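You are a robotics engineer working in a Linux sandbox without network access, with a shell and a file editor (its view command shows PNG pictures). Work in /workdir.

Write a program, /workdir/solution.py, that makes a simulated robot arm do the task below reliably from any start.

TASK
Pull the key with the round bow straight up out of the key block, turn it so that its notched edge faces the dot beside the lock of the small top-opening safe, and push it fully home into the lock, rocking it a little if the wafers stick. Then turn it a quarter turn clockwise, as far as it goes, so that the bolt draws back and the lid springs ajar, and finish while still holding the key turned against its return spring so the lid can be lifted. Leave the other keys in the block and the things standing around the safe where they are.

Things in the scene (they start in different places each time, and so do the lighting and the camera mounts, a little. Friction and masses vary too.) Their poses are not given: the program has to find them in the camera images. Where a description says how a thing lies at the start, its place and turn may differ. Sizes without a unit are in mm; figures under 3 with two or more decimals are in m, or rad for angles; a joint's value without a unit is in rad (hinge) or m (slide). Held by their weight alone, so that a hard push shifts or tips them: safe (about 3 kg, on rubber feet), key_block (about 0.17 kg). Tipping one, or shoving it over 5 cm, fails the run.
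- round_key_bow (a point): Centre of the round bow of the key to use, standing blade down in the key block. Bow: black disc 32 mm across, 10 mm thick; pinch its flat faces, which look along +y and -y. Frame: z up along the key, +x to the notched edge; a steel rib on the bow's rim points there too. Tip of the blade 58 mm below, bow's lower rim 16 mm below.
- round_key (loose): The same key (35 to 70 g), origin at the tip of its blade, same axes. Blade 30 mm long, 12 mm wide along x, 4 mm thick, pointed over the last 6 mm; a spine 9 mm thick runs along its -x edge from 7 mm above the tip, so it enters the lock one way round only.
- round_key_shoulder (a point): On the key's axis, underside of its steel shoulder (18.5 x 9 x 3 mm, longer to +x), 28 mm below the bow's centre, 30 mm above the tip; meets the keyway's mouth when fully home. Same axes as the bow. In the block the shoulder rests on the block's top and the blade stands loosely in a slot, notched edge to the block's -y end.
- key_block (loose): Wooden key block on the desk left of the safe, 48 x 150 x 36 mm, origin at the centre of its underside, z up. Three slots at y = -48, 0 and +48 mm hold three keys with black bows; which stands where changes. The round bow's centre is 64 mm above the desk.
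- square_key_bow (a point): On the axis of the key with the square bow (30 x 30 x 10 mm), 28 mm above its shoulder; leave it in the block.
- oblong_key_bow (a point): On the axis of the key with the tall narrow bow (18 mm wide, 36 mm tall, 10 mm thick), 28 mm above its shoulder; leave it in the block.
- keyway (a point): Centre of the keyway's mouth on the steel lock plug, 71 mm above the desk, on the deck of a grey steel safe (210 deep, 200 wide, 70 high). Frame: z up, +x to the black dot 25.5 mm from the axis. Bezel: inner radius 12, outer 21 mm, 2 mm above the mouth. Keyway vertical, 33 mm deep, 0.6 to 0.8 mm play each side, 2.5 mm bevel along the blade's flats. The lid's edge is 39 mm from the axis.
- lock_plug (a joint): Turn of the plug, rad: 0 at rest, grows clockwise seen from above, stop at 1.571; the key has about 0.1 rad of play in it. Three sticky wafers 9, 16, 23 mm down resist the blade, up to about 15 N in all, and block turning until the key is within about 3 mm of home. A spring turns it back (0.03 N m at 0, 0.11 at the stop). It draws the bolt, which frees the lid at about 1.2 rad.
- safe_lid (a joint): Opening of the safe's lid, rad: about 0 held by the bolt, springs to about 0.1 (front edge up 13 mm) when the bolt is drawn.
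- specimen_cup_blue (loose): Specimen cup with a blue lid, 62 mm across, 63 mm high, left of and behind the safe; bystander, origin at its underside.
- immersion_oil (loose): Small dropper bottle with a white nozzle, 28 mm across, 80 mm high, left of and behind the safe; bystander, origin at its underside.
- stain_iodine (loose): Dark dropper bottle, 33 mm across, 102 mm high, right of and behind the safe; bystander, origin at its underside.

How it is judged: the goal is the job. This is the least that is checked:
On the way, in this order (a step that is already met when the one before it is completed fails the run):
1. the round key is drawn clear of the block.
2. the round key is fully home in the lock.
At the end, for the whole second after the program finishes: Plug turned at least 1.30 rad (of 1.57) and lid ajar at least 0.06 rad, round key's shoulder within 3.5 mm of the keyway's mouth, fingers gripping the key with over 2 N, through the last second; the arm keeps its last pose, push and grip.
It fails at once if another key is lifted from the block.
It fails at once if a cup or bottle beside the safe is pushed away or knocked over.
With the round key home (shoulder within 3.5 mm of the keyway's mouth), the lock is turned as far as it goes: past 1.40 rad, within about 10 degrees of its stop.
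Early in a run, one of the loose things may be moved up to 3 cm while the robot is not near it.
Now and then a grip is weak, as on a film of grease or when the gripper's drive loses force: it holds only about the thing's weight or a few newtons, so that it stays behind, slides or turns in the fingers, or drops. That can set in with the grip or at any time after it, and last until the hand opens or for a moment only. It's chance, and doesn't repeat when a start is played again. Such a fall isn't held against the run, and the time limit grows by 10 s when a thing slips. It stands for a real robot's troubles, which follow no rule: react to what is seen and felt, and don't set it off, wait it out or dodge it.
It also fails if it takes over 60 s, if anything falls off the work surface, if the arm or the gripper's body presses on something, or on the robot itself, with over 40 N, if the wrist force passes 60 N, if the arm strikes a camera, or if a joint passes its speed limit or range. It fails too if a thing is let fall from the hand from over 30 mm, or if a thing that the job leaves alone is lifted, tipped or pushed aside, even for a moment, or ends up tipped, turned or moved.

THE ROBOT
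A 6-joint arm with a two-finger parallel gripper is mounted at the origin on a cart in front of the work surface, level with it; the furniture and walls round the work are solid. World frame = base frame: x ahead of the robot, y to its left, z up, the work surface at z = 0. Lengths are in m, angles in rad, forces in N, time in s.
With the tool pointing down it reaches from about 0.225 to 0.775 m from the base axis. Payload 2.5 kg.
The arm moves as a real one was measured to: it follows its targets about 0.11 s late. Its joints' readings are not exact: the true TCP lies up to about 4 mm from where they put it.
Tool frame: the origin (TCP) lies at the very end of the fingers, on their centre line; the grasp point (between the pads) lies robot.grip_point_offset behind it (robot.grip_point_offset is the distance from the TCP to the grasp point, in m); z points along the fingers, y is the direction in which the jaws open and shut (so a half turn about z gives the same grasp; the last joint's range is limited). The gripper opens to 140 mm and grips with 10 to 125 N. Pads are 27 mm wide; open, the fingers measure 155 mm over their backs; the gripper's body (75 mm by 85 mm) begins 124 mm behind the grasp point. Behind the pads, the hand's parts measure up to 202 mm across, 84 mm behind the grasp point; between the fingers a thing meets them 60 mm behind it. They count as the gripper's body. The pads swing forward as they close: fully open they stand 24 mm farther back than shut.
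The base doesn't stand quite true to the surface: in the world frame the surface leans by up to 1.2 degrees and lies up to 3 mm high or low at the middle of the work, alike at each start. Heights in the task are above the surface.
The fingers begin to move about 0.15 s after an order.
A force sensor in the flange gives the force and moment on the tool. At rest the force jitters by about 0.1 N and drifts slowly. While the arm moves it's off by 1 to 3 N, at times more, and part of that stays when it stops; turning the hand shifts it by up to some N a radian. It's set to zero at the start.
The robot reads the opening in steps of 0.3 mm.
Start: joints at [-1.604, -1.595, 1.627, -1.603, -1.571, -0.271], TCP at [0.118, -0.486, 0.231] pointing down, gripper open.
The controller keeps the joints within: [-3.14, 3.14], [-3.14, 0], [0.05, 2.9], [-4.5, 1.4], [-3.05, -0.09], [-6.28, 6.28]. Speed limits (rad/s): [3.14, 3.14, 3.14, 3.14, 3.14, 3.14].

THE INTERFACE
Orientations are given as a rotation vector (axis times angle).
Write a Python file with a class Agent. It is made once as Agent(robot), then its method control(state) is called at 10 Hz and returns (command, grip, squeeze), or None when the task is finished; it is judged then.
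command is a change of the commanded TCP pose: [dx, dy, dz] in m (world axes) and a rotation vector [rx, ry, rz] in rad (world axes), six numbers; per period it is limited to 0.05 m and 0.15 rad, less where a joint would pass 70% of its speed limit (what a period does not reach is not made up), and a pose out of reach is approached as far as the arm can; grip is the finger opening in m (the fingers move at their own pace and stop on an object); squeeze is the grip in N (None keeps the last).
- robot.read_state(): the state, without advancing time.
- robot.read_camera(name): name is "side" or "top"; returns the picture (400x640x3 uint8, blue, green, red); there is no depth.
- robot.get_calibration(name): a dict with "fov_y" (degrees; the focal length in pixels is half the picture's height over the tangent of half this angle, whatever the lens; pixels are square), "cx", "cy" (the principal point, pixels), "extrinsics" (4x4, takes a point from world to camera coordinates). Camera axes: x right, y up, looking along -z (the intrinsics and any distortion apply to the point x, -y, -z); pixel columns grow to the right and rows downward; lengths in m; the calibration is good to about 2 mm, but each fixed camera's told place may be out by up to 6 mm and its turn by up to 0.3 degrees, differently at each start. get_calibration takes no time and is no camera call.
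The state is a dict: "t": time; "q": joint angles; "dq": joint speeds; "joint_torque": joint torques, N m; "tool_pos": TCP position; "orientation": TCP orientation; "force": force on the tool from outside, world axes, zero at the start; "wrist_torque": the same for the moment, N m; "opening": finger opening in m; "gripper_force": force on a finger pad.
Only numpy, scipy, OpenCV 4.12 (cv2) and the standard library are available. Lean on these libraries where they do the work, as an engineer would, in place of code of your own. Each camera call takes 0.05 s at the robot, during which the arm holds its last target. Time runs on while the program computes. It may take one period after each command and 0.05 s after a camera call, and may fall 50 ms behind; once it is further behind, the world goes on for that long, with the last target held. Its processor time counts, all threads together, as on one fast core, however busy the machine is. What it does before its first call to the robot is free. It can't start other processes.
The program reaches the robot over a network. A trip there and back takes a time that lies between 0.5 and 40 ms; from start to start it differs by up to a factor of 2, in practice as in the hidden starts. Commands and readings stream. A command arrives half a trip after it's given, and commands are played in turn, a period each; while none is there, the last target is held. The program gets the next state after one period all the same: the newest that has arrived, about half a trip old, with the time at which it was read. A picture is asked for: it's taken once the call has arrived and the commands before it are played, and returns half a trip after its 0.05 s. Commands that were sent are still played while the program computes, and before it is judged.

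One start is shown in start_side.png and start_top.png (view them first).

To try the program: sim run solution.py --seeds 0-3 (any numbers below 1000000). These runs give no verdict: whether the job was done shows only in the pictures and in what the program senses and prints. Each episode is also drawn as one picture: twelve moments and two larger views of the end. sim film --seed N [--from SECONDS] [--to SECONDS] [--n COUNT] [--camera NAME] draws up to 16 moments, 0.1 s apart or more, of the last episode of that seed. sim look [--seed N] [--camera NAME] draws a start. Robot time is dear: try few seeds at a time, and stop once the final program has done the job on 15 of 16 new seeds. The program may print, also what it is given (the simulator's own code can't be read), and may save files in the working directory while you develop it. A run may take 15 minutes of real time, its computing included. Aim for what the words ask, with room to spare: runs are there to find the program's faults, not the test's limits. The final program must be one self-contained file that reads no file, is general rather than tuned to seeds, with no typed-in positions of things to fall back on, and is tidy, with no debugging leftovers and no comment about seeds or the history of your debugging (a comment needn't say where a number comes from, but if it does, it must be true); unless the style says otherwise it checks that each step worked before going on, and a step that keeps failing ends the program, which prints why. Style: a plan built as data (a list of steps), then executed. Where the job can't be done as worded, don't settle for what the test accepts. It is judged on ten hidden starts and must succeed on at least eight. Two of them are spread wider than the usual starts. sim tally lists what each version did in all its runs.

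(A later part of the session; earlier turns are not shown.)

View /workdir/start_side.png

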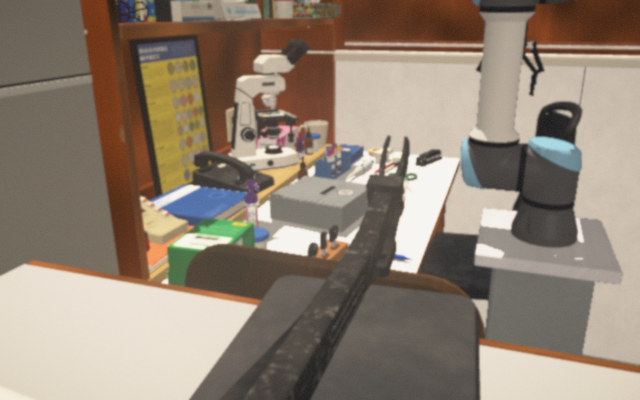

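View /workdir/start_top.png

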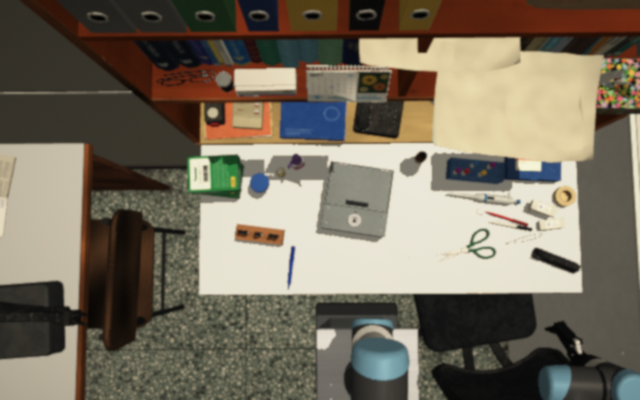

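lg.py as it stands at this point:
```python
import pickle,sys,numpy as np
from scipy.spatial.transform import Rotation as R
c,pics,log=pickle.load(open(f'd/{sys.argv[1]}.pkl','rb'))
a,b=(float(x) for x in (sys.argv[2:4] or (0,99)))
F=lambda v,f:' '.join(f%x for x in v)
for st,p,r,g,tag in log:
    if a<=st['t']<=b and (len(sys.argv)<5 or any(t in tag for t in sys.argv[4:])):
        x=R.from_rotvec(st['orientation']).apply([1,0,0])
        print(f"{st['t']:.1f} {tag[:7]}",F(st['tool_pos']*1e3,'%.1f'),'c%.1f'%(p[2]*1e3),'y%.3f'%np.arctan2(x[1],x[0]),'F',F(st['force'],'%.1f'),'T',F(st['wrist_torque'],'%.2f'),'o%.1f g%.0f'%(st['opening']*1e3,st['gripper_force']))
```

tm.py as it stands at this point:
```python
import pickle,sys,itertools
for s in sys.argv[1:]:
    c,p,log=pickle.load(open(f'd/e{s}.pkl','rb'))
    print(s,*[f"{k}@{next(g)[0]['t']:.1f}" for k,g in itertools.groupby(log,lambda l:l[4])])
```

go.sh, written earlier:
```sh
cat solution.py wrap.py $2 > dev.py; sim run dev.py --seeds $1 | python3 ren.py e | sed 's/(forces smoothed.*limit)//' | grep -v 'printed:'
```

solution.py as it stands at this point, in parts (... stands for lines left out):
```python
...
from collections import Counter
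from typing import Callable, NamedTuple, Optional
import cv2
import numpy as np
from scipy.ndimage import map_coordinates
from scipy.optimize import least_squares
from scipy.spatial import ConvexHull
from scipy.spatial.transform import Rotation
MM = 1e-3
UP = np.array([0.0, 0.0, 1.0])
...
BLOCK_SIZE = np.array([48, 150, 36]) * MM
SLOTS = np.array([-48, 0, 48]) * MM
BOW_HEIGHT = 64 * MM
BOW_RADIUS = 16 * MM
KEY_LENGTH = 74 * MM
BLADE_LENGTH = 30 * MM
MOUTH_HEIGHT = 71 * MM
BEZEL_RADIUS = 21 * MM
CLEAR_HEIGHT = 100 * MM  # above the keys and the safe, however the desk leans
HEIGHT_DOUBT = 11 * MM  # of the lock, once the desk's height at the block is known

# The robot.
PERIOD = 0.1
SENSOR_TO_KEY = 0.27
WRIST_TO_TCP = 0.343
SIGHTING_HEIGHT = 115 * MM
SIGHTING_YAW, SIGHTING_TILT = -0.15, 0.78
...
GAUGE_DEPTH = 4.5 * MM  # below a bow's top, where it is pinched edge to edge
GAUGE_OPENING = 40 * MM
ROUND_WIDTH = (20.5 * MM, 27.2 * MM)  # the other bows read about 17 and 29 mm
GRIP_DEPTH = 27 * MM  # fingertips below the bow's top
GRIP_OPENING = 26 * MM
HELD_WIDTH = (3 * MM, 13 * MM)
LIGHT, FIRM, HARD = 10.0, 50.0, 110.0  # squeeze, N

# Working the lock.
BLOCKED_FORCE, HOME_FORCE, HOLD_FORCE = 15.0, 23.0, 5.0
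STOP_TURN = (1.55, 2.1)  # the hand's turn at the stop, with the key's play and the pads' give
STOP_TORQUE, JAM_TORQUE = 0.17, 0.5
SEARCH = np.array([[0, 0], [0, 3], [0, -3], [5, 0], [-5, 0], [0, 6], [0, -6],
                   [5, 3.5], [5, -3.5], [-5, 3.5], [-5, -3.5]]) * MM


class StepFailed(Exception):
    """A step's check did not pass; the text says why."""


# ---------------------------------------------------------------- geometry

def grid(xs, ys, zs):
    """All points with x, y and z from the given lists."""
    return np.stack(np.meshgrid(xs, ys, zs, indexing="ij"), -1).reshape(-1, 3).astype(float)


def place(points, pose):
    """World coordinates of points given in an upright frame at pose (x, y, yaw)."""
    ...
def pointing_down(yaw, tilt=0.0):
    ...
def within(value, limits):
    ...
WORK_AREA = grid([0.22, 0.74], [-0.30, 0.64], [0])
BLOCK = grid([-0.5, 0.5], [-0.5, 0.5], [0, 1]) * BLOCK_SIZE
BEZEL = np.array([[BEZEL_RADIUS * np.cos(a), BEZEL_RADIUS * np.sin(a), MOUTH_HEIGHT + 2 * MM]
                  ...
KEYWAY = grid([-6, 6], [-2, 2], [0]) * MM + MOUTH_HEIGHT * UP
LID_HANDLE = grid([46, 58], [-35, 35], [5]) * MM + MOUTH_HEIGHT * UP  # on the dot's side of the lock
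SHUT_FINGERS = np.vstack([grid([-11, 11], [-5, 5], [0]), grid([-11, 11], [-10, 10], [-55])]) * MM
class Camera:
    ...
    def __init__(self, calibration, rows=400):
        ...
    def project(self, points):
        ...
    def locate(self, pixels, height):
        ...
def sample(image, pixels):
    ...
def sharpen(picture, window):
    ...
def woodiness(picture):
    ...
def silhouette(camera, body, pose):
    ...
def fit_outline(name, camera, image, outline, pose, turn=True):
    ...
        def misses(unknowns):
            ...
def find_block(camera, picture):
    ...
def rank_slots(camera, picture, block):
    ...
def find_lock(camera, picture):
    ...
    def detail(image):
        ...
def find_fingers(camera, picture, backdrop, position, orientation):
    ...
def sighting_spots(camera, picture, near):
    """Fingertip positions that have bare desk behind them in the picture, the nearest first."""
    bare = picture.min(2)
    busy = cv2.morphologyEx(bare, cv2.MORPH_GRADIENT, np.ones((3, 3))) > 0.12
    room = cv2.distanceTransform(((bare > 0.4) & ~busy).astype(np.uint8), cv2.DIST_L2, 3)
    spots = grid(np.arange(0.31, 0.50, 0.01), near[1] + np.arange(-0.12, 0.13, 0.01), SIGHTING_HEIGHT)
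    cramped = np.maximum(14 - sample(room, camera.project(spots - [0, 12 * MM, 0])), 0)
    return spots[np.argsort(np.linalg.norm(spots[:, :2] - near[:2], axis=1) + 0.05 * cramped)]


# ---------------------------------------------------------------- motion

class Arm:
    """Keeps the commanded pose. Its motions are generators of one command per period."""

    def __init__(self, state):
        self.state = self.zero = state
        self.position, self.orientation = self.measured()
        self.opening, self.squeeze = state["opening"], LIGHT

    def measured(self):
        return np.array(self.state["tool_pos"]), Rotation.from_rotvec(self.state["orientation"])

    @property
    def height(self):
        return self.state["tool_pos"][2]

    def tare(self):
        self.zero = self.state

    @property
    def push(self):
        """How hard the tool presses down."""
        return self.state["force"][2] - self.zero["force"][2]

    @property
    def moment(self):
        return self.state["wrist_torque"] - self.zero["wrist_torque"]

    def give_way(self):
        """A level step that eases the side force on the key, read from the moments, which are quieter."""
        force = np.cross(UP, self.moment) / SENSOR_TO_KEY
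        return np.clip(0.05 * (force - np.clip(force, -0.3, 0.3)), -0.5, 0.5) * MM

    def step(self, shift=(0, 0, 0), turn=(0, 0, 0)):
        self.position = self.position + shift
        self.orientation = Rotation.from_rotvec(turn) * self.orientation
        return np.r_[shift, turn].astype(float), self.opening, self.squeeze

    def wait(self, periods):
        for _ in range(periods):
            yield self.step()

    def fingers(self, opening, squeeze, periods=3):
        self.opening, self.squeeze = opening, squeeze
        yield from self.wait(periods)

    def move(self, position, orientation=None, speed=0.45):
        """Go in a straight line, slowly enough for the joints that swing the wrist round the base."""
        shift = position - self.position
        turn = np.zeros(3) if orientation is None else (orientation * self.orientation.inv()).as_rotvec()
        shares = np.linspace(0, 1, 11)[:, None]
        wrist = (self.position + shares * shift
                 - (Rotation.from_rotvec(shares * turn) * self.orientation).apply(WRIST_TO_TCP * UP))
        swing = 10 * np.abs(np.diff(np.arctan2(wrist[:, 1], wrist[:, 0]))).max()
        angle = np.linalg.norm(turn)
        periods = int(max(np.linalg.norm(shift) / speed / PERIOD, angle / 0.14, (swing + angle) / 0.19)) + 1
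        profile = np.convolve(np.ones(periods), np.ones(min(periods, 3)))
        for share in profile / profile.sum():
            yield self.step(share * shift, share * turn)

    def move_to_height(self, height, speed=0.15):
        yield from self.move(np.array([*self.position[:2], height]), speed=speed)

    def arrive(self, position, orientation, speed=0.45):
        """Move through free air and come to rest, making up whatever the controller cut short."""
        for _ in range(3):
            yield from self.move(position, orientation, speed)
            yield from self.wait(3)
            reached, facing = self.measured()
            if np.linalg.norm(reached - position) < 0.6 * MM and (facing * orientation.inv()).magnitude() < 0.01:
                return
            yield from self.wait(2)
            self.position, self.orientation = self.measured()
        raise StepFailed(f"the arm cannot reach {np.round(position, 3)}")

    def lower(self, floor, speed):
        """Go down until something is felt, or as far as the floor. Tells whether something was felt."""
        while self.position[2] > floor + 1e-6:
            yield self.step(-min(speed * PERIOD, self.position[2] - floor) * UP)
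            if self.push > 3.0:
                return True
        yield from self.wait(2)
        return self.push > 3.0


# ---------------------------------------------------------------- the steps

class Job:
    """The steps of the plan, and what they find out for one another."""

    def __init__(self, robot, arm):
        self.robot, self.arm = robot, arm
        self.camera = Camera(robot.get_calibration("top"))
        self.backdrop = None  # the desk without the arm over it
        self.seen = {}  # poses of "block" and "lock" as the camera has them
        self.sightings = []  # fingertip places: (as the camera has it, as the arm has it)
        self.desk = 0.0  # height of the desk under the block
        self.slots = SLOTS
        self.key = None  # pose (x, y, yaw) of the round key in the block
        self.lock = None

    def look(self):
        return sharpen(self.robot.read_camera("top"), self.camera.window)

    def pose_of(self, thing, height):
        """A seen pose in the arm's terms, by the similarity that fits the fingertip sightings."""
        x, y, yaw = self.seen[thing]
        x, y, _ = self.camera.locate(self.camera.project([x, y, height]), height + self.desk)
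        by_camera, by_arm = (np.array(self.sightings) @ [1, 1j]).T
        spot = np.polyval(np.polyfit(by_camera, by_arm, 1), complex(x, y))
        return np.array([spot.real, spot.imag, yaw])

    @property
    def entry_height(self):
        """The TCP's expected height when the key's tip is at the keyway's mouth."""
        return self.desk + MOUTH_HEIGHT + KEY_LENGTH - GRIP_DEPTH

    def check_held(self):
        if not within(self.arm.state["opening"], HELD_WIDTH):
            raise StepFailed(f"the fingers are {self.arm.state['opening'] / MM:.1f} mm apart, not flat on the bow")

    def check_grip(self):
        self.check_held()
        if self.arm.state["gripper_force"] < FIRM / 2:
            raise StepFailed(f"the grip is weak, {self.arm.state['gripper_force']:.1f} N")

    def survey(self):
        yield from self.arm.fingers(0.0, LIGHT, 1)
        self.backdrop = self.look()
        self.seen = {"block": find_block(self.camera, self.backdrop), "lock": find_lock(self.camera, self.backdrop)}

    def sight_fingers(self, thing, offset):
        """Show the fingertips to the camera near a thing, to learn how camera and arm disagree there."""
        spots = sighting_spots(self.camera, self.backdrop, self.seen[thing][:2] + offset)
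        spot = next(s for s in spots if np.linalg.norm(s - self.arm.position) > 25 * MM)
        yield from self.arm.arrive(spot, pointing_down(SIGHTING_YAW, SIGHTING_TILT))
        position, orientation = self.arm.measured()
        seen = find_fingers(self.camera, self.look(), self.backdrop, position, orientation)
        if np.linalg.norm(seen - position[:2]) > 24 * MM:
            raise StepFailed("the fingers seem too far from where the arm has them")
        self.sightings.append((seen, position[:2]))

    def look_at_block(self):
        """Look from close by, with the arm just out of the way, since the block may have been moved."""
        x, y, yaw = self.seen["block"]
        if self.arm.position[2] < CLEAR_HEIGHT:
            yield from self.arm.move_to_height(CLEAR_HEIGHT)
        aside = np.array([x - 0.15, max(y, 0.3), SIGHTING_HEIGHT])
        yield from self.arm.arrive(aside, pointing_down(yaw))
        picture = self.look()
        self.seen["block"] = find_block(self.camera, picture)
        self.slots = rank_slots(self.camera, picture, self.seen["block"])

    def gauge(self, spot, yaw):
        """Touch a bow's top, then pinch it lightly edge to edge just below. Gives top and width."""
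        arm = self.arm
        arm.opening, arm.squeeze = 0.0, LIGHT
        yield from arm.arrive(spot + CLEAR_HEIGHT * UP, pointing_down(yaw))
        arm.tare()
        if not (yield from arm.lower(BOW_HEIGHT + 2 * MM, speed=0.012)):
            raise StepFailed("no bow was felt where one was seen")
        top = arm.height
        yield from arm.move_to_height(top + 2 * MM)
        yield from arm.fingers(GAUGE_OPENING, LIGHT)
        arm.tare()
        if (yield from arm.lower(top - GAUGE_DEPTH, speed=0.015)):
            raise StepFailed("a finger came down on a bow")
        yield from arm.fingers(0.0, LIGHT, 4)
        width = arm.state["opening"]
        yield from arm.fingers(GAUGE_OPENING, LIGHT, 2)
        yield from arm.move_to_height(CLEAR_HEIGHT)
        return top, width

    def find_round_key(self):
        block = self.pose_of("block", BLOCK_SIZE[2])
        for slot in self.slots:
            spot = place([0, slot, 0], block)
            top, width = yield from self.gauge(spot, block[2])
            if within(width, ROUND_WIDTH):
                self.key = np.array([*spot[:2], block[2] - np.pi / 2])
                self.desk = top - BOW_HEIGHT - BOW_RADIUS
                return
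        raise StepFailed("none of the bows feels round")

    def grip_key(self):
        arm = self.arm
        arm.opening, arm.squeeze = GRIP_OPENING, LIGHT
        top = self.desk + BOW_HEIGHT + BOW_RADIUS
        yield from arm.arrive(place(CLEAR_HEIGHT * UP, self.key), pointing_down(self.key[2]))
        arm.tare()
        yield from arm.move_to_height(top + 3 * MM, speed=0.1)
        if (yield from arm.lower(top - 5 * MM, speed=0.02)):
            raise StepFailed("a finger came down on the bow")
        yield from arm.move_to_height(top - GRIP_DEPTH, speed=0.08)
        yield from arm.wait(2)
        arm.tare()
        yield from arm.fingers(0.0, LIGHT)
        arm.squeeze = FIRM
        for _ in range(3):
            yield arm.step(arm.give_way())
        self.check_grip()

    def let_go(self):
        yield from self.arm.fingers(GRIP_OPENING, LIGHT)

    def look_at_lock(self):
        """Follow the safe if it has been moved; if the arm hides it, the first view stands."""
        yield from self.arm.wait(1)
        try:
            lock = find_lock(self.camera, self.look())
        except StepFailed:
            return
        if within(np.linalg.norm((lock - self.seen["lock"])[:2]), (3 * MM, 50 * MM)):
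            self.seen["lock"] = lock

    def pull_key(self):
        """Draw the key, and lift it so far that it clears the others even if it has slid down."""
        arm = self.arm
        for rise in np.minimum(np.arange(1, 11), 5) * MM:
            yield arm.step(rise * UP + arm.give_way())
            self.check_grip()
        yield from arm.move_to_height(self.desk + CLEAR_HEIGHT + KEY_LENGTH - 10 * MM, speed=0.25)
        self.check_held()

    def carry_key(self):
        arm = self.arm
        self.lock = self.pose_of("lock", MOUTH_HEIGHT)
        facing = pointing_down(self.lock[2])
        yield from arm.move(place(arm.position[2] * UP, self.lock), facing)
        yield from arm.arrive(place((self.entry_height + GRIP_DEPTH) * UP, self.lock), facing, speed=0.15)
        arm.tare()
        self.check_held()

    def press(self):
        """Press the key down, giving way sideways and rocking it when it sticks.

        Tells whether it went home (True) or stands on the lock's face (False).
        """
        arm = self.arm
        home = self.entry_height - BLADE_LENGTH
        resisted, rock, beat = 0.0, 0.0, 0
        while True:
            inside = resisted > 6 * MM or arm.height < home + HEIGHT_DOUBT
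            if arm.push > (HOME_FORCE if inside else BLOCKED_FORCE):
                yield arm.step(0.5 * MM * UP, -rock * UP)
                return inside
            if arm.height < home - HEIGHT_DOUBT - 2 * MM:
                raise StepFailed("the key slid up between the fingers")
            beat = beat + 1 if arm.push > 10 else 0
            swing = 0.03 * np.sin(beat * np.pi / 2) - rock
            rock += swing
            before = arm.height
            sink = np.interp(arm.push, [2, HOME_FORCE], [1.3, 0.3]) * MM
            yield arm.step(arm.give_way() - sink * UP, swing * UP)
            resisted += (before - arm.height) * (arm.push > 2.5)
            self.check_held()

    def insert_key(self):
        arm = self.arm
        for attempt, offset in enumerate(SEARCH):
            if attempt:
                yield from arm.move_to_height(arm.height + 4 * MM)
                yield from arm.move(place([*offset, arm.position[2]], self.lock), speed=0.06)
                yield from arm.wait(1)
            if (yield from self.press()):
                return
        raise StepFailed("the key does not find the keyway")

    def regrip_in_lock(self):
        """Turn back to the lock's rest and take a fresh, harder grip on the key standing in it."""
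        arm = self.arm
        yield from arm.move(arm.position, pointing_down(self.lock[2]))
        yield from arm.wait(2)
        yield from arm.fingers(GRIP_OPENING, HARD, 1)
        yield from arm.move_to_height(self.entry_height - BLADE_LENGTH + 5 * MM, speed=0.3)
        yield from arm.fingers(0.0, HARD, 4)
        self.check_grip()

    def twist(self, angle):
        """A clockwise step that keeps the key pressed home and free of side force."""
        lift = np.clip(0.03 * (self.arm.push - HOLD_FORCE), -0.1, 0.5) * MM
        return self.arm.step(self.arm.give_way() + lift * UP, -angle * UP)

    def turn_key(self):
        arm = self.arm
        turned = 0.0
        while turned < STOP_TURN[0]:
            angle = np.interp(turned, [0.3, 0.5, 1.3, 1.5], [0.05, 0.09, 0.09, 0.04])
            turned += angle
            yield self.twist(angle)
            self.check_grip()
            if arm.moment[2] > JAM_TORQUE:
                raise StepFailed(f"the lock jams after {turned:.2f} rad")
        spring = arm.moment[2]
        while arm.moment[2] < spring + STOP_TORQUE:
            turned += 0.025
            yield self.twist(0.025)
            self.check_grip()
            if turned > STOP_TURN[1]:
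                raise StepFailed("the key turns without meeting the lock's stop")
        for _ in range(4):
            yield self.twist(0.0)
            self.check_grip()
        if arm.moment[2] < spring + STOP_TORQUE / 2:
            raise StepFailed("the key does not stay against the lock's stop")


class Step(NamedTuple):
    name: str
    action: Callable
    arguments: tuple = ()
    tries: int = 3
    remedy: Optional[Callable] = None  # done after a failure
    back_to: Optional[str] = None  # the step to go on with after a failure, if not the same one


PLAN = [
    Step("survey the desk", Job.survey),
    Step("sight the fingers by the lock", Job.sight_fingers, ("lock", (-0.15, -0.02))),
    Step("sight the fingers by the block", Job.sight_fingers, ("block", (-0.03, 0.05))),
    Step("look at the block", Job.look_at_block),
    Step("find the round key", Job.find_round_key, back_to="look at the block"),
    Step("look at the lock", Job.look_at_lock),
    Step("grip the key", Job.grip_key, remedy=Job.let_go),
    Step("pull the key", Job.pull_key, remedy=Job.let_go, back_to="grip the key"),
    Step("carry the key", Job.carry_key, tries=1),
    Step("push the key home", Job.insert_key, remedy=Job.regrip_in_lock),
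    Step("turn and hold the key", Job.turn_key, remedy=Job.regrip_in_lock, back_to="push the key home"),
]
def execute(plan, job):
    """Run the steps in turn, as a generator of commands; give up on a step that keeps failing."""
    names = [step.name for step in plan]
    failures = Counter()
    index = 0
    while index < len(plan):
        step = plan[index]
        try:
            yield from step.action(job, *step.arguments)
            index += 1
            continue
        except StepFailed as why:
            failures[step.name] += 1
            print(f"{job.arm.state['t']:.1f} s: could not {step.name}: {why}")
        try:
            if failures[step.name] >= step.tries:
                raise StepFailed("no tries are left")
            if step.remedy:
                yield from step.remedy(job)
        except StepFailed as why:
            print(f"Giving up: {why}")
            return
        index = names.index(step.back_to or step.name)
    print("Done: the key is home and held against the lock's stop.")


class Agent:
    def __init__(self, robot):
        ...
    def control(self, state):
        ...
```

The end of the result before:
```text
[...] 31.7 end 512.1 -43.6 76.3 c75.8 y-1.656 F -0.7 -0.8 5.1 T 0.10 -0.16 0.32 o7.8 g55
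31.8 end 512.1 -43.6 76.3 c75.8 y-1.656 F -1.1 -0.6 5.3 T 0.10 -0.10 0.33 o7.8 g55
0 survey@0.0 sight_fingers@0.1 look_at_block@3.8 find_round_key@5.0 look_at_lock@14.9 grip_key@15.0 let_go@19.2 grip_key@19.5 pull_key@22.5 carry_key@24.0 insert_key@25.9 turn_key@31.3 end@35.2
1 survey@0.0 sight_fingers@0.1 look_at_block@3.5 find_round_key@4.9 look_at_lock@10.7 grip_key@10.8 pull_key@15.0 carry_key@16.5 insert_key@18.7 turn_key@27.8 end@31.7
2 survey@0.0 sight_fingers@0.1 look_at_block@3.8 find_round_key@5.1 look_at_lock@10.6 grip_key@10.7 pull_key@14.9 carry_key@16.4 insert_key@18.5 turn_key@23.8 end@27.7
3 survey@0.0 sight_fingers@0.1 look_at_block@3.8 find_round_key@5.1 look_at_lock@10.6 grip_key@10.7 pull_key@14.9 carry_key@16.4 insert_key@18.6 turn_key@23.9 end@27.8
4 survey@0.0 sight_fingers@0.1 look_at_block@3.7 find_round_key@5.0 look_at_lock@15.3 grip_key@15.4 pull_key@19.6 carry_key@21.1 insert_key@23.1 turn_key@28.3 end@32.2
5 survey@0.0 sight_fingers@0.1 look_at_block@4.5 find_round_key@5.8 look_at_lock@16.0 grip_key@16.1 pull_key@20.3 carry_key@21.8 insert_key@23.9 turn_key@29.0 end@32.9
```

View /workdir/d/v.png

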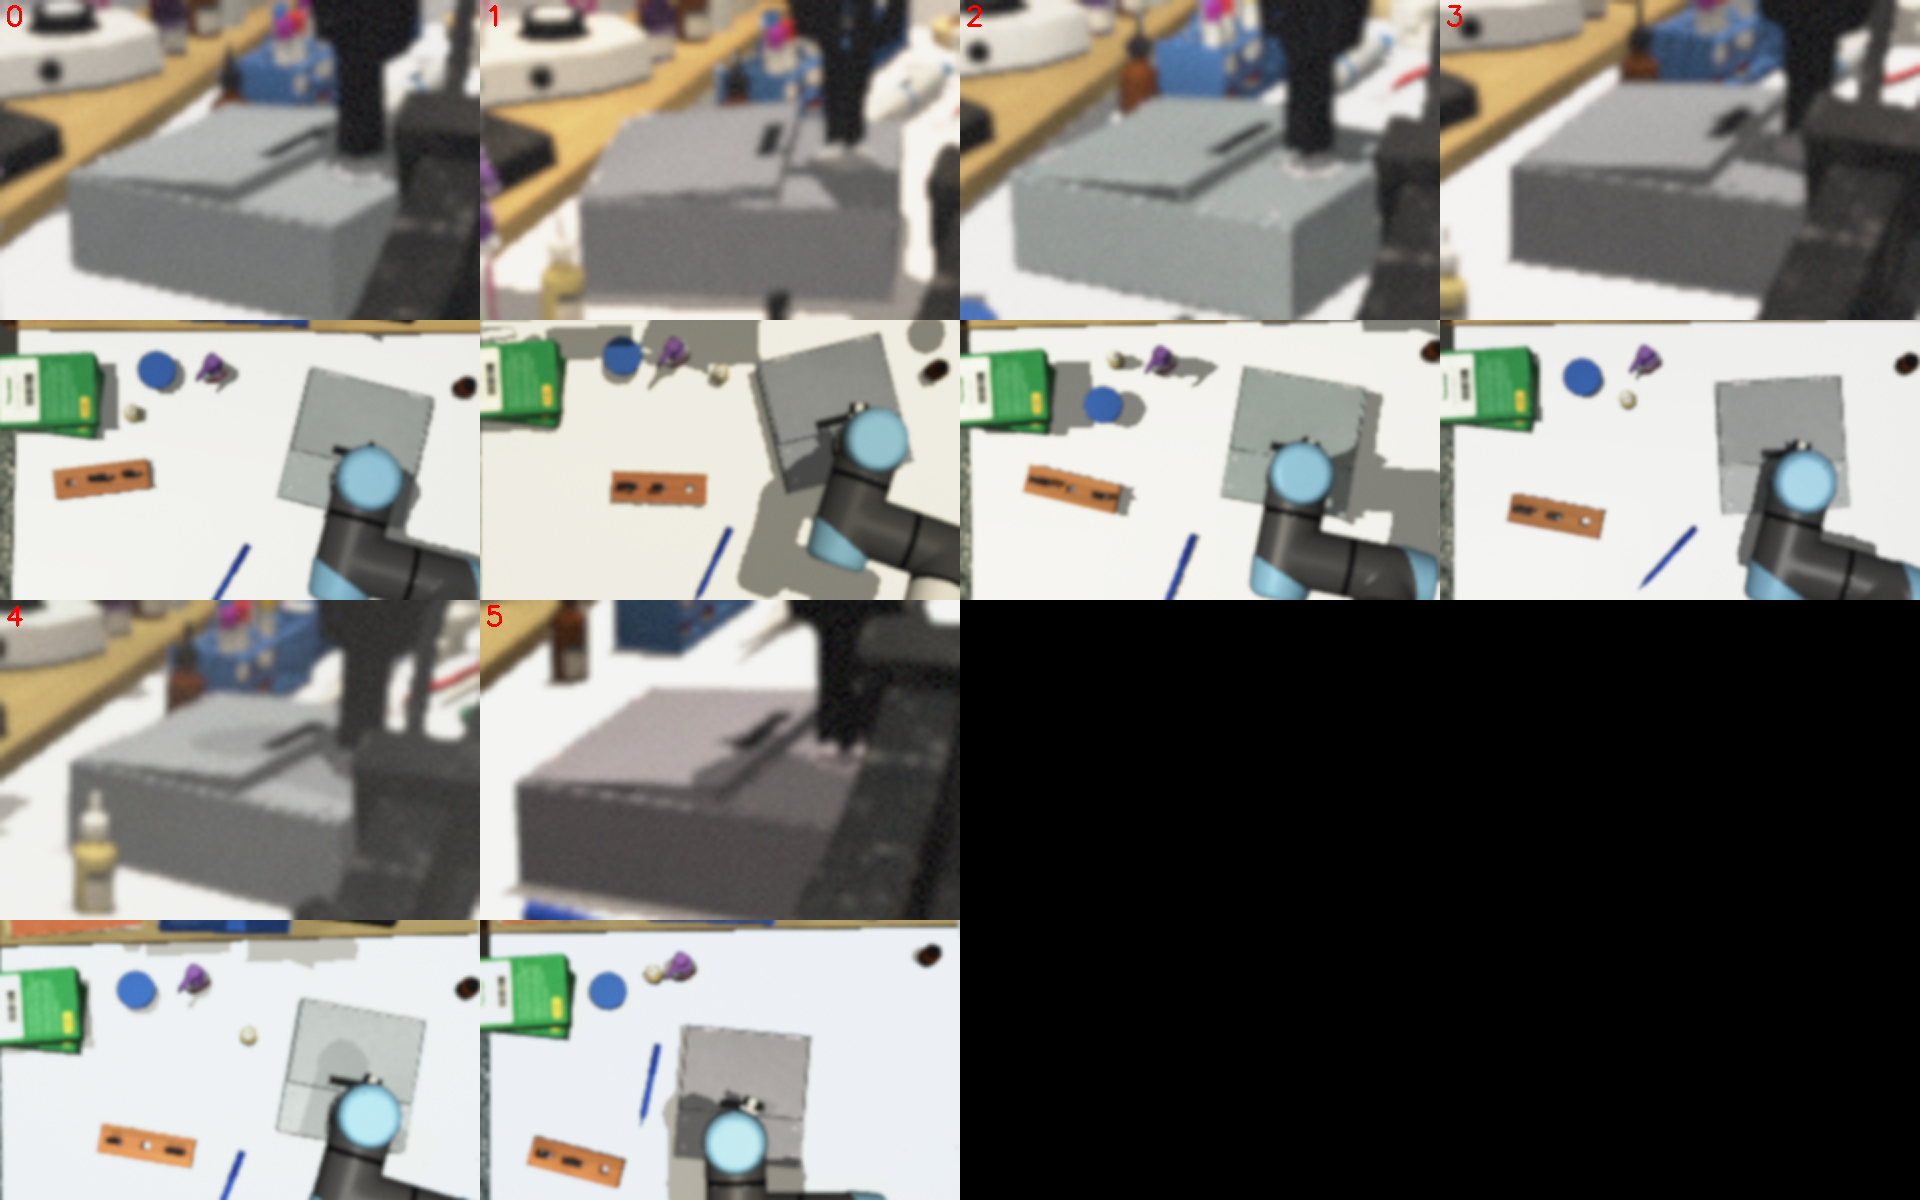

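```bash
cd /workdir; python3 - <<'E'
s=open('solution.py').read()
def rep(a,b):
    global s
    assert s.count(a)==1,a
    s=s.replace(a,b)
rep('''    def give_way(self):
        """A level step that eases the side force on the key, read from the moments, which are quieter."""
        force = np.cross(UP, self.moment) / SENSOR_TO_KEY
        return np.clip(0.05 * (force - np.clip(force, -0.3, 0.3)), -0.5, 0.5) * MM
''','''    @property
    def side_force(self):
        """The level force on the key, read from the moments, which are quieter than the forces."""
        return np.cross(UP, self.moment) / SENSOR_TO_KEY

    def give_way(self):
        """A level step that eases the side force."""
        excess = self.side_force - np.clip(self.side_force, -0.3, 0.3)
        return np.clip(0.045 * excess, -0.5, 0.5) * MM
''')
rep('''    def let_go(self):
        yield from self.arm.fingers(GRIP_OPENING, LIGHT)
''','''    def put_back(self):
        """Let go of the key, after lowering it into its slot if it is still between the fingers."""
        arm = self.arm
        while self.holding and arm.push < 6.0 and arm.position[2] > self.bow_top - GRIP_DEPTH + MM:
            yield arm.step(arm.give_way() - 1.8 * MM * UP)
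        yield from arm.fingers(GRIP_OPENING, LIGHT)
''')
s=s.replace("Job.let_go","Job.put_back")
rep('''    def check_held(self):
        if not within(self.arm.state["opening"], HELD_WIDTH):
''','''    @property
    def holding(self):
        return within(self.arm.state["opening"], HELD_WIDTH)

    def check_held(self):
        if not self.holding:
''')
rep('''    @property
    def entry_height''','''    @property
    def bow_top(self):
        return self.desk + BOW_HEIGHT + BOW_RADIUS

    @property
    def entry_height''')
rep("        top = self.desk + BOW_HEIGHT + BOW_RADIUS\n","        top = self.bow_top\n")
rep('''            sink = np.interp(arm.push, [2, HOME_FORCE], [1.3, 0.3]) * MM
''','''            sink = (np.interp(arm.push, [2, 10, HOME_FORCE], [1.4, 0.8, 0.3]) * MM
                    * np.interp(np.linalg.norm(arm.side_force), [2, 5], [1, 0.1]))
''')
rep('''        self.orientation = Rotation.from_rotvec(turn) * self.orientation
''','''        self.orientation = Rotation.from_rotvec(turn) * self.orientation
''')
rep('''    def regrip_in_lock(self):
        """Turn back to the lock's rest and take a fresh, harder grip on the key standing in it."""
        arm = self.arm
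        yield from arm.move(arm.position, pointing_down(self.lock[2]))
        yield from arm.wait(2)
        yield from arm.fingers(GRIP_OPENING, HARD, 1)
        yield from arm.move_to_height(self.entry_height - BLADE_LENGTH + 5 * MM, speed=0.3)
        yield from arm.fingers(0.0, HARD, 4)
        self.check_grip()
''','''    def regrip_in_lock(self, depth=19 * MM):
        """Take a fresh, harder grip on the key, which stands about this deep in the lock."""
        arm = self.arm
        yield from arm.fingers(GRIP_OPENING, LIGHT, 2)
        yield from arm.move_to_height(self.entry_height - depth, speed=0.3)
        yield from arm.wait(1)
        yield from arm.fingers(0.0, LIGHT, 2)
        yield from arm.fingers(0.0, HARD)
        self.check_held()

    def turn_back_and_regrip(self):
        turned = (pointing_down(self.lock[2]) * self.arm.orientation.inv()).as_rotvec()[2]
        periods = int(abs(turned) / 0.1) + 1
        for _ in range(periods):
            yield self.twist(-turned / periods)
        yield from self.regrip_in_lock(BLADE_LENGTH)
''')
rep('remedy=Job.regrip_in_lock, back_to="push the key home")','remedy=Job.turn_back_and_regrip, back_to="push the key home")')
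rep('Job.carry_key, tries=1)','Job.carry_key, tries=1)')
rep('Job.insert_key, remedy','Job.insert_key, tries=4, remedy')
rep("[[0, 0], [0, 3], [0, -3], [5, 0], [-5, 0], [0, 6], [0, -6],\n                   [5, 3.5], [5, -3.5], [-5, 3.5], [-5, -3.5]]","[[0, 0], [0, 3], [0, -3], [-4, 0], [4, 0], [0, 6], [0, -6],\n                   [-4, 3.5], [-4, -3.5], [4, 3.5], [4, -3.5], [-8, 0], [8, 0]]")
open('solution.py','w').write(s)
E
cat > tA.py <<'E'

def tamper(a,tag,st,c,S={}):
    if tag=='regrip_in_lock': S['d']=1
    if tag=='insert_key' and not S and a.arm.height<a.job.entry_height-.013: return c[0],.0108,c[2]
    return c
E
sh go.sh 1 tA.py; python3 lg.py e1 20.3 31 insert regrip end
```

```text
seed 1: ran (34.83 s, 0.28 s of it while the program computed)
  peaks : {'wrist_N': 29.7, 'joint_speed': 0.54}
    gauge top 71.9 w 24.7
    26.5 s: could not push the key home: the key slid up between the fingers
    Done: the key is home and held against the lock's stop.
    sight [-4.5  7.1] [-4.8  7.1] desk -8.1
    home err [-2.6 -0.6 -7.1] end [-1.1  0.2 -6.4] turn 1.88 Tz 0.23 push 5.0 grip 109
seed 1 drawn, picture: /workdir/pics/film_28_1.png
1 run
20.4 insert_ 513.4 -45.1 116.3 c113.1 y0.224 F 0.8 5.1 -0.7 T 0.02 0.01 0.10 o7.8 g55
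20.5 insert_ 513.4 -45.1 114.9 c111.7 y0.224 F 1.3 5.2 -1.0 T 0.02 0.02 0.08 o7.8 g55
20.6 insert_ 513.4 -45.1 113.5 c110.3 y0.224 F 1.1 4.7 -0.5 T 0.02 0.00 0.08 o7.8 g55
20.7 insert_ 513.3 -45.1 112.1 c108.9 y0.224 F 1.2 4.4 0.3 T 0.02 -0.00 0.08 o7.8 g55
20.8 insert_ 513.4 -45.1 110.7 c107.5 y0.224 F 0.6 4.7 0.3 T 0.02 -0.00 0.09 o7.8 g55
20.9 insert_ 513.4 -45.1 109.3 c106.1 y0.224 F 0.5 4.2 -0.7 T 0.02 0.01 0.08 o7.8 g55
21.0 insert_ 513.4 -45.1 107.9 c104.7 y0.224 F 1.2 5.0 -0.2 T 0.02 -0.00 0.09 o7.8 g55
21.1 insert_ 513.4 -45.1 106.5 c103.3 y0.224 F 0.8 4.5 -0.0 T 0.02 0.00 0.08 o7.8 g55
21.2 insert_ 513.3 -45.1 105.1 c101.9 y0.224 F 1.7 4.9 -0.9 T 0.01 0.01 0.09 o7.8 g55
21.3 insert_ 513.4 -45.1 103.7 c100.5 y0.224 F 1.3 5.6 -0.5 T 0.02 0.00 0.09 o7.8 g55
21.4 insert_ 513.3 -45.1 102.3 c99.1 y0.224 F -0.3 4.5 1.5 T -0.06 0.41 0.09 o7.8 g55
21.5 insert_ 513.2 -45.3 101.0 c99.0 y0.224 F -3.4 4.8 7.4 T -0.28 1.61 0.08 o7.8 g55
21.6 insert_ 513.1 -45.5 100.1 c99.5 y0.224 F -6.7 4.6 15.5 T -0.27 2.77 0.09 o7.8 g56
21.7 insert_ 513.1 -45.5 99.9 c103.9 y0.224 F -6.3 4.7 15.7 T -0.21 2.70 0.09 o7.8 g56
21.8 insert_ 512.9 -45.5 100.3 c103.9 y0.224 F -3.0 3.9 5.5 T -0.49 1.73 0.09 o7.8 g55
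21.9 insert_ 513.0 -44.9 102.7 c103.9 y0.224 F 1.2 4.6 0.4 T -0.05 0.00 0.10 o7.8 g55
22.0 insert_ 512.9 -43.3 103.8 c102.7 y0.224 F 0.4 3.2 0.0 T -0.66 -0.09 0.08 o7.8 g55
22.1 insert_ 512.9 -42.7 104.0 c102.0 y0.224 F 1.3 2.5 1.3 T -0.93 -0.15 0.08 o7.8 g55
22.2 insert_ 513.1 -42.8 103.4 c101.5 y0.224 F 1.0 2.4 4.2 T -1.07 -0.12 0.08 o7.8 g55
22.3 insert_ 513.1 -43.1 102.7 c101.4 y0.224 F 2.2 0.6 1.3 T -1.58 -0.28 0.06 o7.8 g55
22.4 insert_ 513.0 -43.4 102.0 c101.3 y0.224 F 0.8 -0.6 2.8 T -2.06 -0.04 0.06 o7.8 g55
22.5 insert_ 513.0 -43.6 101.8 c101.1 y0.224 F 0.6 0.8 3.8 T -1.80 0.17 0.07 o7.8 g55
22.6 insert_ 513.0 -43.8 101.7 c101.0 y0.224 F -0.2 1.7 4.3 T -1.57 0.31 0.08 o7.8 g55
22.7 insert_ 512.9 -44.0 101.5 c100.9 y0.224 F -0.3 1.9 4.5 T -1.36 0.43 0.08 o7.8 g55
22.8 insert_ 512.8 -44.2 101.4 c100.7 y0.224 F -0.2 2.5 4.5 T -1.16 0.53 0.07 o7.8 g55
22.9 insert_ 512.8 -44.4 101.2 c100.4 y0.224 F -0.6 3.0 4.8 T -1.01 0.62 0.09 o7.8 g55
23.0 insert_ 512.6 -44.5 101.0 c100.1 y0.224 F -1.0 3.1 4.7 T -0.89 0.74 0.09 o7.8 g55
23.1 insert_ 512.5 -44.6 100.8 c99.8 y0.224 F -1.8 4.3 5.8 T -0.79 0.94 0.09 o7.8 g55
23.2 insert_ 512.4 -44.8 100.5 c99.7 y0.224 F -2.1 4.0 6.7 T -0.70 1.14 0.09 o7.8 g55
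23.3 insert_ 512.3 -44.9 100.3 c99.6 y0.224 F -2.4 4.3 8.3 T -0.52 1.19 0.11 o7.8 g56
23.4 insert_ 512.2 -44.9 100.2 c99.4 y0.224 F -2.1 4.3 8.5 T -0.45 1.12 0.10 o7.8 g56
23.5 insert_ 512.1 -45.0 100.1 c99.0 y0.224 F -1.8 4.7 8.5 T -0.36 1.04 0.10 o7.8 g56
23.6 insert_ 512.0 -45.1 100.0 c98.7 y0.224 F -1.5 5.1 9.9 T -0.27 1.00 0.10 o7.8 g56
23.7 insert_ 511.4 -45.1 99.3 c98.3 y0.227 F -1.6 3.4 0.9 T -0.76 0.95 0.08 o7.8 g55
23.8 insert_ 511.2 -45.2 98.7 c97.8 y0.243 F -0.9 3.4 0.8 T -0.78 0.80 0.09 o7.8 g55
23.9 insert_ 511.1 -45.2 98.4 c97.0 y0.231 F -0.5 3.8 0.6 T -0.61 0.68 0.08 o7.8 g55
24.0 insert_ 511.0 -45.2 97.9 c96.0 y0.226 F 0.1 4.3 0.1 T -0.46 0.58 0.09 o7.8 g55
24.1 insert_ 510.9 -45.3 97.2 c94.7 y0.225 F -0.4 4.2 -0.1 T -0.36 0.48 0.08 o7.8 g55
24.2 insert_ 510.9 -45.4 96.3 c94.3 y0.224 F -2.2 4.6 5.4 T -0.26 1.09 0.08 o7.8 g55
24.3 insert_ 510.8 -45.4 95.2 c93.9 y0.224 F -2.0 4.6 5.2 T -0.26 1.12 0.09 o7.8 g55
24.4 insert_ 510.6 -45.5 94.6 c92.5 y0.224 F 0.3 5.8 0.1 T 0.07 0.12 0.10 o10.2 g0
24.5 insert_ 510.6 -45.3 94.0 c91.1 y0.224 F 0.8 5.3 0.0 T 0.02 0.01 0.09 o10.8 g0
24.6 insert_ 510.6 -45.3 92.9 c89.7 y0.224 F 0.8 5.3 0.0 T 0.02 0.01 0.09 o10.8 g0
24.7 insert_ 510.5 -45.3 91.5 c88.3 y0.224 F 1.1 5.8 -0.1 T 0.01 -0.00 0.10 o10.8 g0
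24.8 insert_ 510.5 -45.3 90.1 c86.9 y0.224 F 1.5 5.6 0.2 T 0.02 -0.01 0.10 o10.8 g0
24.9 insert_ 510.5 -45.3 88.7 c85.5 y0.224 F 0.9 5.1 0.5 T 0.02 -0.00 0.08 o10.8 g0
25.0 insert_ 510.5 -45.3 87.3 c84.1 y0.224 F 1.2 5.1 -0.4 T 0.02 0.00 0.09 o10.8 g0
25.1 insert_ 510.5 -45.3 85.9 c82.7 y0.224 F 1.6 5.3 0.5 T 0.02 -0.00 0.10 o10.8 g0
25.2 insert_ 510.5 -45.3 84.5 c81.3 y0.224 F 1.8 5.6 0.9 T 0.02 -0.02 0.10 o10.8 g0
25.3 insert_ 510.5 -45.3 83.1 c79.9 y0.224 F 1.3 5.7 0.9 T 0.03 -0.01 0.11 o10.8 g0
25.4 insert_ 510.5 -45.3 81.7 c78.5 y0.224 F 0.8 5.8 -0.1 T 0.02 0.00 0.09 o10.8 g0
25.5 insert_ 510.5 -45.3 80.3 c77.1 y0.224 F 1.2 5.8 0.4 T 0.02 -0.00 0.10 o10.8 g0
25.6 insert_ 510.5 -45.3 78.9 c75.7 y0.224 F 1.0 5.6 0.3 T 0.02 -0.00 0.10 o10.8 g0
25.7 insert_ 510.5 -45.3 77.5 c74.3 y0.224 F 1.4 5.3 -0.1 T 0.03 0.00 0.09 o10.8 g0
25.8 insert_ 510.5 -45.3 76.1 c72.9 y0.224 F 1.4 5.7 0.5 T 0.02 -0.00 0.10 o10.8 g0
25.9 insert_ 510.5 -45.3 74.7 c71.5 y0.224 F 1.6 6.1 0.4 T 0.03 0.00 0.11 o10.8 g0
26.0 insert_ 510.5 -45.3 73.3 c70.1 y0.224 F 1.5 5.7 -0.3 T 0.03 0.00 0.08 o10.8 g0
26.1 insert_ 510.5 -45.3 71.9 c68.7 y0.224 F 1.8 4.8 0.2 T 0.01 -0.00 0.09 o10.8 g0
26.2 insert_ 510.6 -45.3 70.5 c67.3 y0.224 F 0.9 5.4 -0.3 T 0.02 0.01 0.10 o10.8 g0
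26.3 insert_ 510.5 -45.3 69.1 c65.9 y0.224 F 1.6 5.2 0.1 T 0.02 0.01 0.09 o10.8 g0
26.4 insert_ 510.5 -45.3 67.7 c64.5 y0.224 F 1.2 5.4 -0.4 T 0.01 0.01 0.10 o10.8 g0
26.5 regrip_ 510.5 -45.3 66.3 c64.5 y0.224 F 1.0 5.5 -0.2 T 0.02 0.01 0.09 o10.8 g0
26.6 regrip_ 510.6 -45.3 65.0 c64.5 y0.224 F -0.1 5.2 4.4 T 0.20 0.45 0.09 o10.8 g2
26.7 regrip_ 510.7 -45.7 65.0 c90.9 y0.224 F 2.5 -2.7 5.7 T -2.46 -0.46 0.14 o14.6 g3
26.8 regrip_ 510.5 -45.7 66.8 c90.9 y0.224 F 0.6 5.4 -3.3 T 0.08 0.03 0.09 o26.1 g0
26.9 regrip_ 510.7 -45.4 83.0 c90.9 y0.224 F 0.3 5.9 2.6 T 0.01 -0.02 0.09 o26.1 g0
27.0 regrip_ 511.0 -45.5 90.1 c90.9 y0.224 F 0.4 5.5 -0.0 T 0.01 0.02 0.10 o26.1 g0
27.1 regrip_ 510.6 -45.4 90.9 c90.9 y0.224 F 1.0 5.7 -0.8 T 0.02 0.02 0.08 o22.0 g0
27.2 regrip_ 510.7 -45.4 91.1 c90.9 y0.224 F 0.4 5.2 1.8 T 0.04 0.27 0.09 o5.8 g109
27.3 regrip_ 510.6 -45.4 91.1 c90.9 y0.224 F 0.8 5.2 1.3 T 0.01 0.15 0.09 o5.8 g109
27.4 insert_ 510.6 -45.4 91.1 c89.5 y0.224 F 0.5 5.0 1.2 T 0.02 0.14 0.09 o5.8 g109
27.5 insert_ 510.7 -45.4 91.0 c88.3 y0.224 F -0.1 5.4 3.8 T 0.10 0.41 0.08 o5.8 g109
27.6 insert_ 510.7 -45.5 90.2 c87.2 y0.224 F -0.3 5.0 4.7 T -0.10 0.48 0.09 o5.8 g109
27.7 insert_ 510.7 -45.5 89.0 c86.0 y0.224 F 0.1 4.5 5.2 T -0.10 0.40 0.09 o5.8 g109
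27.8 insert_ 510.6 -45.4 87.7 c84.6 y0.224 F 1.4 5.4 1.4 T 0.01 -0.22 0.09 o5.8 g109
27.9 insert_ 510.6 -45.4 86.5 c83.2 y0.224 F 1.4 5.7 0.9 T 0.08 -0.21 0.11 o5.8 g109
28.0 insert_ 510.6 -45.4 85.3 c82.2 y0.224 F -0.3 5.7 6.6 T 0.02 0.43 0.11 o5.8 g110
28.1 insert_ 510.7 -45.5 84.1 c81.2 y0.224 F 0.4 5.0 6.6 T -0.08 0.45 0.09 o5.8 g110
28.2 insert_ 510.7 -45.6 83.0 c80.2 y0.224 F 0.4 4.9 6.6 T -0.10 0.41 0.10 o5.8 g110
28.3 insert_ 510.6 -45.6 82.0 c79.2 y0.224 F 0.5 4.4 6.6 T -0.09 0.36 0.10 o5.8 g110
28.4 insert_ 510.5 -45.5 80.8 c77.8 y0.224 F 2.6 4.6 1.8 T -0.05 -0.33 0.09 o5.8 g109
28.5 insert_ 510.5 -45.4 79.7 c76.5 y0.224 F 2.4 4.9 3.2 T 0.07 -0.26 0.09 o5.8 g109
28.6 insert_ 510.6 -45.4 78.5 c75.6 y0.224 F 0.4 5.2 8.1 T 0.17 0.36 0.09 o5.8 g110
28.7 insert_ 510.6 -45.6 77.4 c74.7 y0.224 F -0.2 4.8 7.7 T -0.06 0.46 0.09 o5.8 g110
28.8 insert_ 510.6 -45.6 76.5 c73.8 y0.224 F -0.1 4.5 7.8 T -0.09 0.43 0.09 o5.8 g110
28.9 insert_ 510.6 -45.6 75.5 c72.9 y0.224 F -0.1 5.1 8.0 T -0.10 0.39 0.10 o5.8 g110
29.0 insert_ 510.6 -45.6 74.6 c72.0 y0.224 F 0.4 5.3 8.2 T -0.08 0.33 0.11 o5.8 g110
29.1 insert_ 510.5 -45.5 73.5 c71.0 y0.224 F 1.7 5.6 7.2 T 0.02 -0.11 0.12 o5.8 g110
29.2 insert_ 510.6 -45.6 73.1 c71.0 y0.224 F -3.8 7.3 20.0 T 0.50 1.70 0.11 o5.8 g111
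29.3 insert_ 510.7 -45.7 72.8 c71.5 y0.227 F -7.4 8.2 29.2 T 0.78 2.94 0.09 o5.8 g112
```

```bash
cd /workdir; python3 - <<'E'
s=open('solution.py').read()
def rep(a,b):
    global s
    assert s.count(a)==1,a
    s=s.replace(a,b)
a=s.index("SEARCH = ");b=s.index("\n\n\nclass StepFailed")
s=s[:a]+'''AIM = np.array([-1.5, 0]) * MM  # to the spine's side, where the blade's point slides in more readily
SEARCH = np.array([[0, 3], [0, -3], [-3, 0], [3, 0], [0, 6], [0, -6],
                   [-3, 3.5], [-3, -3.5], [3, 3.5], [3, -3.5], [-7, 0], [7, 0]]) * MM'''+s[b:]
a=s.index("    def press(self):");b=s.index("    def regrip_in_lock")
s=s[:a]+'''    def press(self):
        """Press the key down until it stops, giving way sideways and rocking it when it sticks."""
        arm = self.arm
        home = self.entry_height - BLADE_LENGTH
        rock, beat = 0.0, 0
        while arm.push < (HOME_FORCE if self.in_lock else BLOCKED_FORCE):
            if arm.height < home - HEIGHT_DOUBT:
                raise StepFailed("the key slid up between the fingers")
            beat = beat + 1 if arm.push > STICKY_FORCE else 0
            swing = 0.03 * np.sin(beat * np.pi / 2) - rock
            rock += swing
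            sink = (np.interp(arm.push, [2, STICKY_FORCE, HOME_FORCE], [1.4, 0.8, 0.3]) * MM
                    * np.interp(np.linalg.norm(arm.side_force), [2, 5], [1, 0.15]))
            yield arm.step(arm.give_way() - sink * UP, swing * UP)
            self.check_held()
            self.in_lock |= arm.height < home + HEIGHT_DOUBT - 2 * MM
        yield arm.step(0.5 * MM * UP, -rock * UP)

    def insert_key(self):
        """Press the key in; as long as it stops on the lock's face, try again a little to one side."""
        arm = self.arm
        yield from self.press()
        for offset in SEARCH:
            if self.in_lock:
                break
            yield from arm.move_to_height(arm.height + 9 * MM)
            yield from arm.move(place([*(AIM + offset), arm.position[2]], self.lock), speed=0.06)
            yield from arm.wait(2)
            # A blade that still drags is deep in the keyway: the key had slid down in the fingers.
            self.in_lock = np.linalg.norm(arm.side_force) > 3.0
            yield from self.press()
        if not self.in_lock:
            raise GaveUp("the key does not find the keyway")

'''+s[b:]
rep("BLOCKED_FORCE, HOME_FORCE, HOLD_FORCE = 15.0, 23.0, 5.0","HOLD_FORCE, STICKY_FORCE, BLOCKED_FORCE, HOME_FORCE = 5.0, 10.0, 15.0, 22.0")
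rep("HEIGHT_DOUBT = 11","HEIGHT_DOUBT = 12")
rep('''the text says why."""
''','''the text says why."""


class GaveUp(Exception):
    """Nothing is left to try; the text says why."""
''')
rep("        self.lock = None\n","        self.lock = None  # pose of the keyway\n        self.in_lock = False  # whether the blade is well inside the keyway\n")
rep('''LIGHT, 2)
        yield from arm.fingers(0.0, HARD)
        self.check_held()
''','''LIGHT)
        yield from arm.fingers(0.0, HARD, 2)
        self.check_held()
        self.in_lock = True
''')
rep('''        yield from arm.move_to_height(self.desk + CLEAR_HEIGHT + KEY_LENGTH - 10 * MM, speed=0.25)
        self.check_held()
''','''        yield from self.carrying(arm.move_to_height(self.desk + CLEAR_HEIGHT + KEY_LENGTH - 5 * MM, speed=0.25))
''')
a=s.index("        yield from arm.move(place(arm.position[2] * UP, self.lock), facing)");b=s.index("    def press")
s=s[:a]+'''        above = place([*AIM, self.entry_height + GRIP_DEPTH - 3 * MM], self.lock)
        yield from self.carrying(arm.move(np.array([*above[:2], arm.position[2]]), facing))
        yield from self.carrying(arm.arrive(above, facing, speed=0.15))
        arm.tare()

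'''+s[b:]
rep('''    def survey(self):''','''    def carrying(self, motion):
        """Run a motion with the key in hand, squeezing harder if the grip fades."""
        for command in motion:
            yield command
            self.check_held()
            if self.arm.state["gripper_force"] < 0.8 * FIRM:
                self.arm.squeeze = HARD

    def survey(self):''')
a=s.index("    while index < len(plan):");b=s.index("class Agent")
s=s[:a]+'''    try:
        while index < len(plan):
            step = plan[index]
            try:
                yield from step.action(job, *step.arguments)
                index += 1
            except StepFailed as why:
                print(f"{job.arm.state['t']:.1f} s: could not {step.name}: {why}")
                failures[step.name] += 1
                if failures[step.name] >= step.tries:
                    raise
                if step.remedy:
                    yield from step.remedy(job)
                index = names.index(step.back_to or step.name)
    except (StepFailed, GaveUp) as why:
        print(f"Gave up trying to {names[index]}: {why}")
    else:
        print("Done: the key is home and held against the lock's stop.")


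'''+s[b:]
open('solution.py','w').write(s)
E
sed -i "s/| grep -v 'printed:'/| grep -v 'printed:\\\\|drawn'/" go.sh; sh go.sh 6-15; python3 tm.py 6 7 8 9 10 11 12 13 14 15
```

```text
seed 6: ran (29.43 s, 0.18 s of it while the program computed)
  peaks : {'wrist_N': 30.41, 'joint_speed': 0.58}
    gauge top 73.1 w 24.7
    Done: the key is home and held against the lock's stop.
    sight [ 1. -5.] [-0.2 -3.6] desk -6.9
    home err [-3.  -0.2 -5.1] end [-0.2  0.9 -4.6] turn 1.91 Tz 0.45 push 5.4 grip 55
seed 7: ran (28.84 s, 0.25 s of it while the program computed)
  peaks : {'wrist_N': 31.2, 'joint_speed': 0.62}
    gauge top 73.1 w 24.7
    Done: the key is home and held against the lock's stop.
    sight [ 3.6 -1.3] [ 2.1 -0.9] desk -6.9
    home err [-2.8  0.2 -3.8] end [ 0.1  0.3 -3.3] turn 1.88 Tz 0.31 push 5.3 grip 55
seed 8: ran (34.13 s, 0.18 s of it while the program computed)
  peaks : {'wrist_N': 32.9, 'joint_speed': 0.55}
    gauge top 75.4 w 28.8
    gauge top 72.1 w 24.7
    Done: the key is home and held against the lock's stop.
    sight [-1.1 -3.5] [-1.  -1.9] desk -7.9
    home err [-0.2 -0.7 -3.4] end [ 0.4 -0.8 -2.7] turn 1.88 Tz 0.47 push 5.1 grip 55
seed 9: ran (33.8 s, 0.12 s of it while the program computed)
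  peaks : {'wrist_N': 28.62, 'joint_speed': 0.58}
    gauge top 76.5 w 28.8
    gauge top 75.2 w 24.7
    Done: the key is home and held against the lock's stop.
    sight [6.7 1.4] [7.6 2.5] desk -4.8
    home err [ -1.4  -0.7 -11.7] end [ -0.9  -1.  -11. ] turn 1.88 Tz 0.35 push 4.6 grip 110
seed 10: ran (37.54 s, 0.28 s of it while the program computed)
  peaks : {'wrist_N': 27.95, 'joint_speed': 0.59}
    gauge top 75.3 w 28.8
    gauge top 71.9 w 24.7
    20.0 s: could not grip the key: the grip is weak, 17.7 N
    Done: the key is home and held against the lock's stop.
    sight [-0.4  2.5] [0.3 3. ] desk -8.1
    home err [-2.8 -0.7 -4.8] end [ 1.4  0.6 -4.3] turn 1.91 Tz 0.35 push 5.4 grip 55
seed 11: ran (34.41 s, 0.27 s of it while the program computed)
  peaks : {'wrist_N': 34.07, 'joint_speed': 0.69}
    gauge top 76.6 w 28.8
    gauge top 75.2 w 24.7
    Done: the key is home and held against the lock's stop.
    sight [-8.7 -2.5] [-9.5 -1.7] desk -4.8
    home err [-2.2 -0.7 -5. ] end [-0.3 -0.5 -4.4] turn 1.88 Tz 0.31 push 5.0 grip 55
seed 12: ran (34.23 s, 0.27 s of it while the program computed)
  peaks : {'wrist_N': 27.65, 'joint_speed': 0.53}
    gauge top 73.2 w 28.8
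    gauge top 70.7 w 24.7
    Done: the key is home and held against the lock's stop.
    sight [-0.1  4.7] [0.7 6. ] desk -9.3
    home err [-0.9  0.  -3. ] end [-0.3 -0.3 -2.5] turn 1.88 Tz 0.38 push 5.4 grip 55
seed 13: ran (29.42 s, 0.27 s of it while the program computed)
  peaks : {'wrist_N': 33.3, 'joint_speed': 0.65}
    gauge top 74.6 w 24.7
    Done: the key is home and held against the lock's stop.
    sight [4.5 0.6] [4.8 2.2] desk -5.4
    home err [-2.8 -0.4 -5. ] end [ 1.2  0.5 -4.5] turn 1.88 Tz 0.30 push 5.7 grip 55
seed 14: ran (29.15 s, 0.28 s of it while the program computed)
  peaks : {'wrist_N': 27.64, 'joint_speed': 0.59}
    gauge top 72.6 w 24.7
    Done: the key is home and held against the lock's stop.
    sight [-1.4  3.9] [-3.3  5.2] desk -7.4
    home err [-2.1 -0.7 -5.3] end [ 1.2  1.8 -4.6] turn 1.88 Tz 0.39 push 5.3 grip 55
seed 15: ran (34.55 s, 0.28 s of it while the program computed)
  peaks : {'wrist_N': 28.54, 'joint_speed': 0.52}
    gauge top 74.1 w 28.8
    gauge top 70.7 w 24.7
    Done: the key is home and held against the lock's stop.
    sight [-1.8  2.5] [-2.5  3.3] desk -9.3
    home err [-3.5  0.4 -3.4] end [ 0.3  1.7 -2.7] turn 1.88 Tz 0.36 push 5.4 grip 55
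10 run
6 survey@0.0 sight_fingers@0.1 look_at_block@3.7 find_round_key@5.0 look_at_lock@10.5 grip_key@10.6 pull_key@14.9 carry_key@16.5 insert_key@18.6 turn_key@23.9 end@27.9
7 survey@0.0 sight_fingers@0.1 look_at_block@3.6 find_round_key@4.9 look_at_lock@10.5 grip_key@10.6 pull_key@14.8 carry_key@16.4 insert_key@18.2 turn_key@23.4 end@27.3
8 survey@0.0 sight_fingers@0.1 look_at_block@3.6 find_round_key@5.0 look_at_lock@15.6 grip_key@15.7 pull_key@20.0 carry_key@21.6 insert_key@23.7 turn_key@28.7 end@32.6
9 survey@0.0 sight_fingers@0.1 look_at_block@3.9 find_round_key@5.1 look_at_lock@15.0 grip_key@15.1 pull_key@19.3 carry_key@20.9 insert_key@23.0 turn_key@28.4 end@32.3
10 survey@0.0 sight_fingers@0.1 look_at_block@3.5 find_round_key@5.0 look_at_lock@15.7 grip_key@15.8 put_back@20.0 grip_key@20.3 pull_key@23.3 carry_key@24.9 insert_key@26.7 turn_key@32.0 end@36.0
11 survey@0.0 sight_fingers@0.1 look_at_block@4.4 find_round_key@5.7 look_at_lock@15.6 grip_key@15.7 pull_key@19.9 carry_key@21.6 insert_key@23.6 turn_key@28.9 end@32.9
12 survey@0.0 sight_fingers@0.1 look_at_block@3.4 find_round_key@4.9 look_at_lock@16.0 grip_key@16.1 pull_key@20.3 carry_key@21.9 insert_key@23.9 turn_key@28.8 end@32.7
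13 survey@0.0 sight_fingers@0.1 look_at_block@3.8 find_round_key@5.2 look_at_lock@10.4 grip_key@10.5 pull_key@14.8 carry_key@16.4 insert_key@18.5 turn_key@24.0 end@27.9
14 survey@0.0 sight_fingers@0.1 look_at_block@3.7 find_round_key@5.0 look_at_lock@10.6 grip_key@10.7 pull_key@14.9 carry_key@16.5 insert_key@18.5 turn_key@23.7 end@27.6
15 survey@0.0 sight_fingers@0.1 look_at_block@3.4 find_round_key@4.8 look_at_lock@15.9 grip_key@16.0 pull_key@20.2 carry_key@21.8 insert_key@23.7 turn_key@29.1 end@33.0
```

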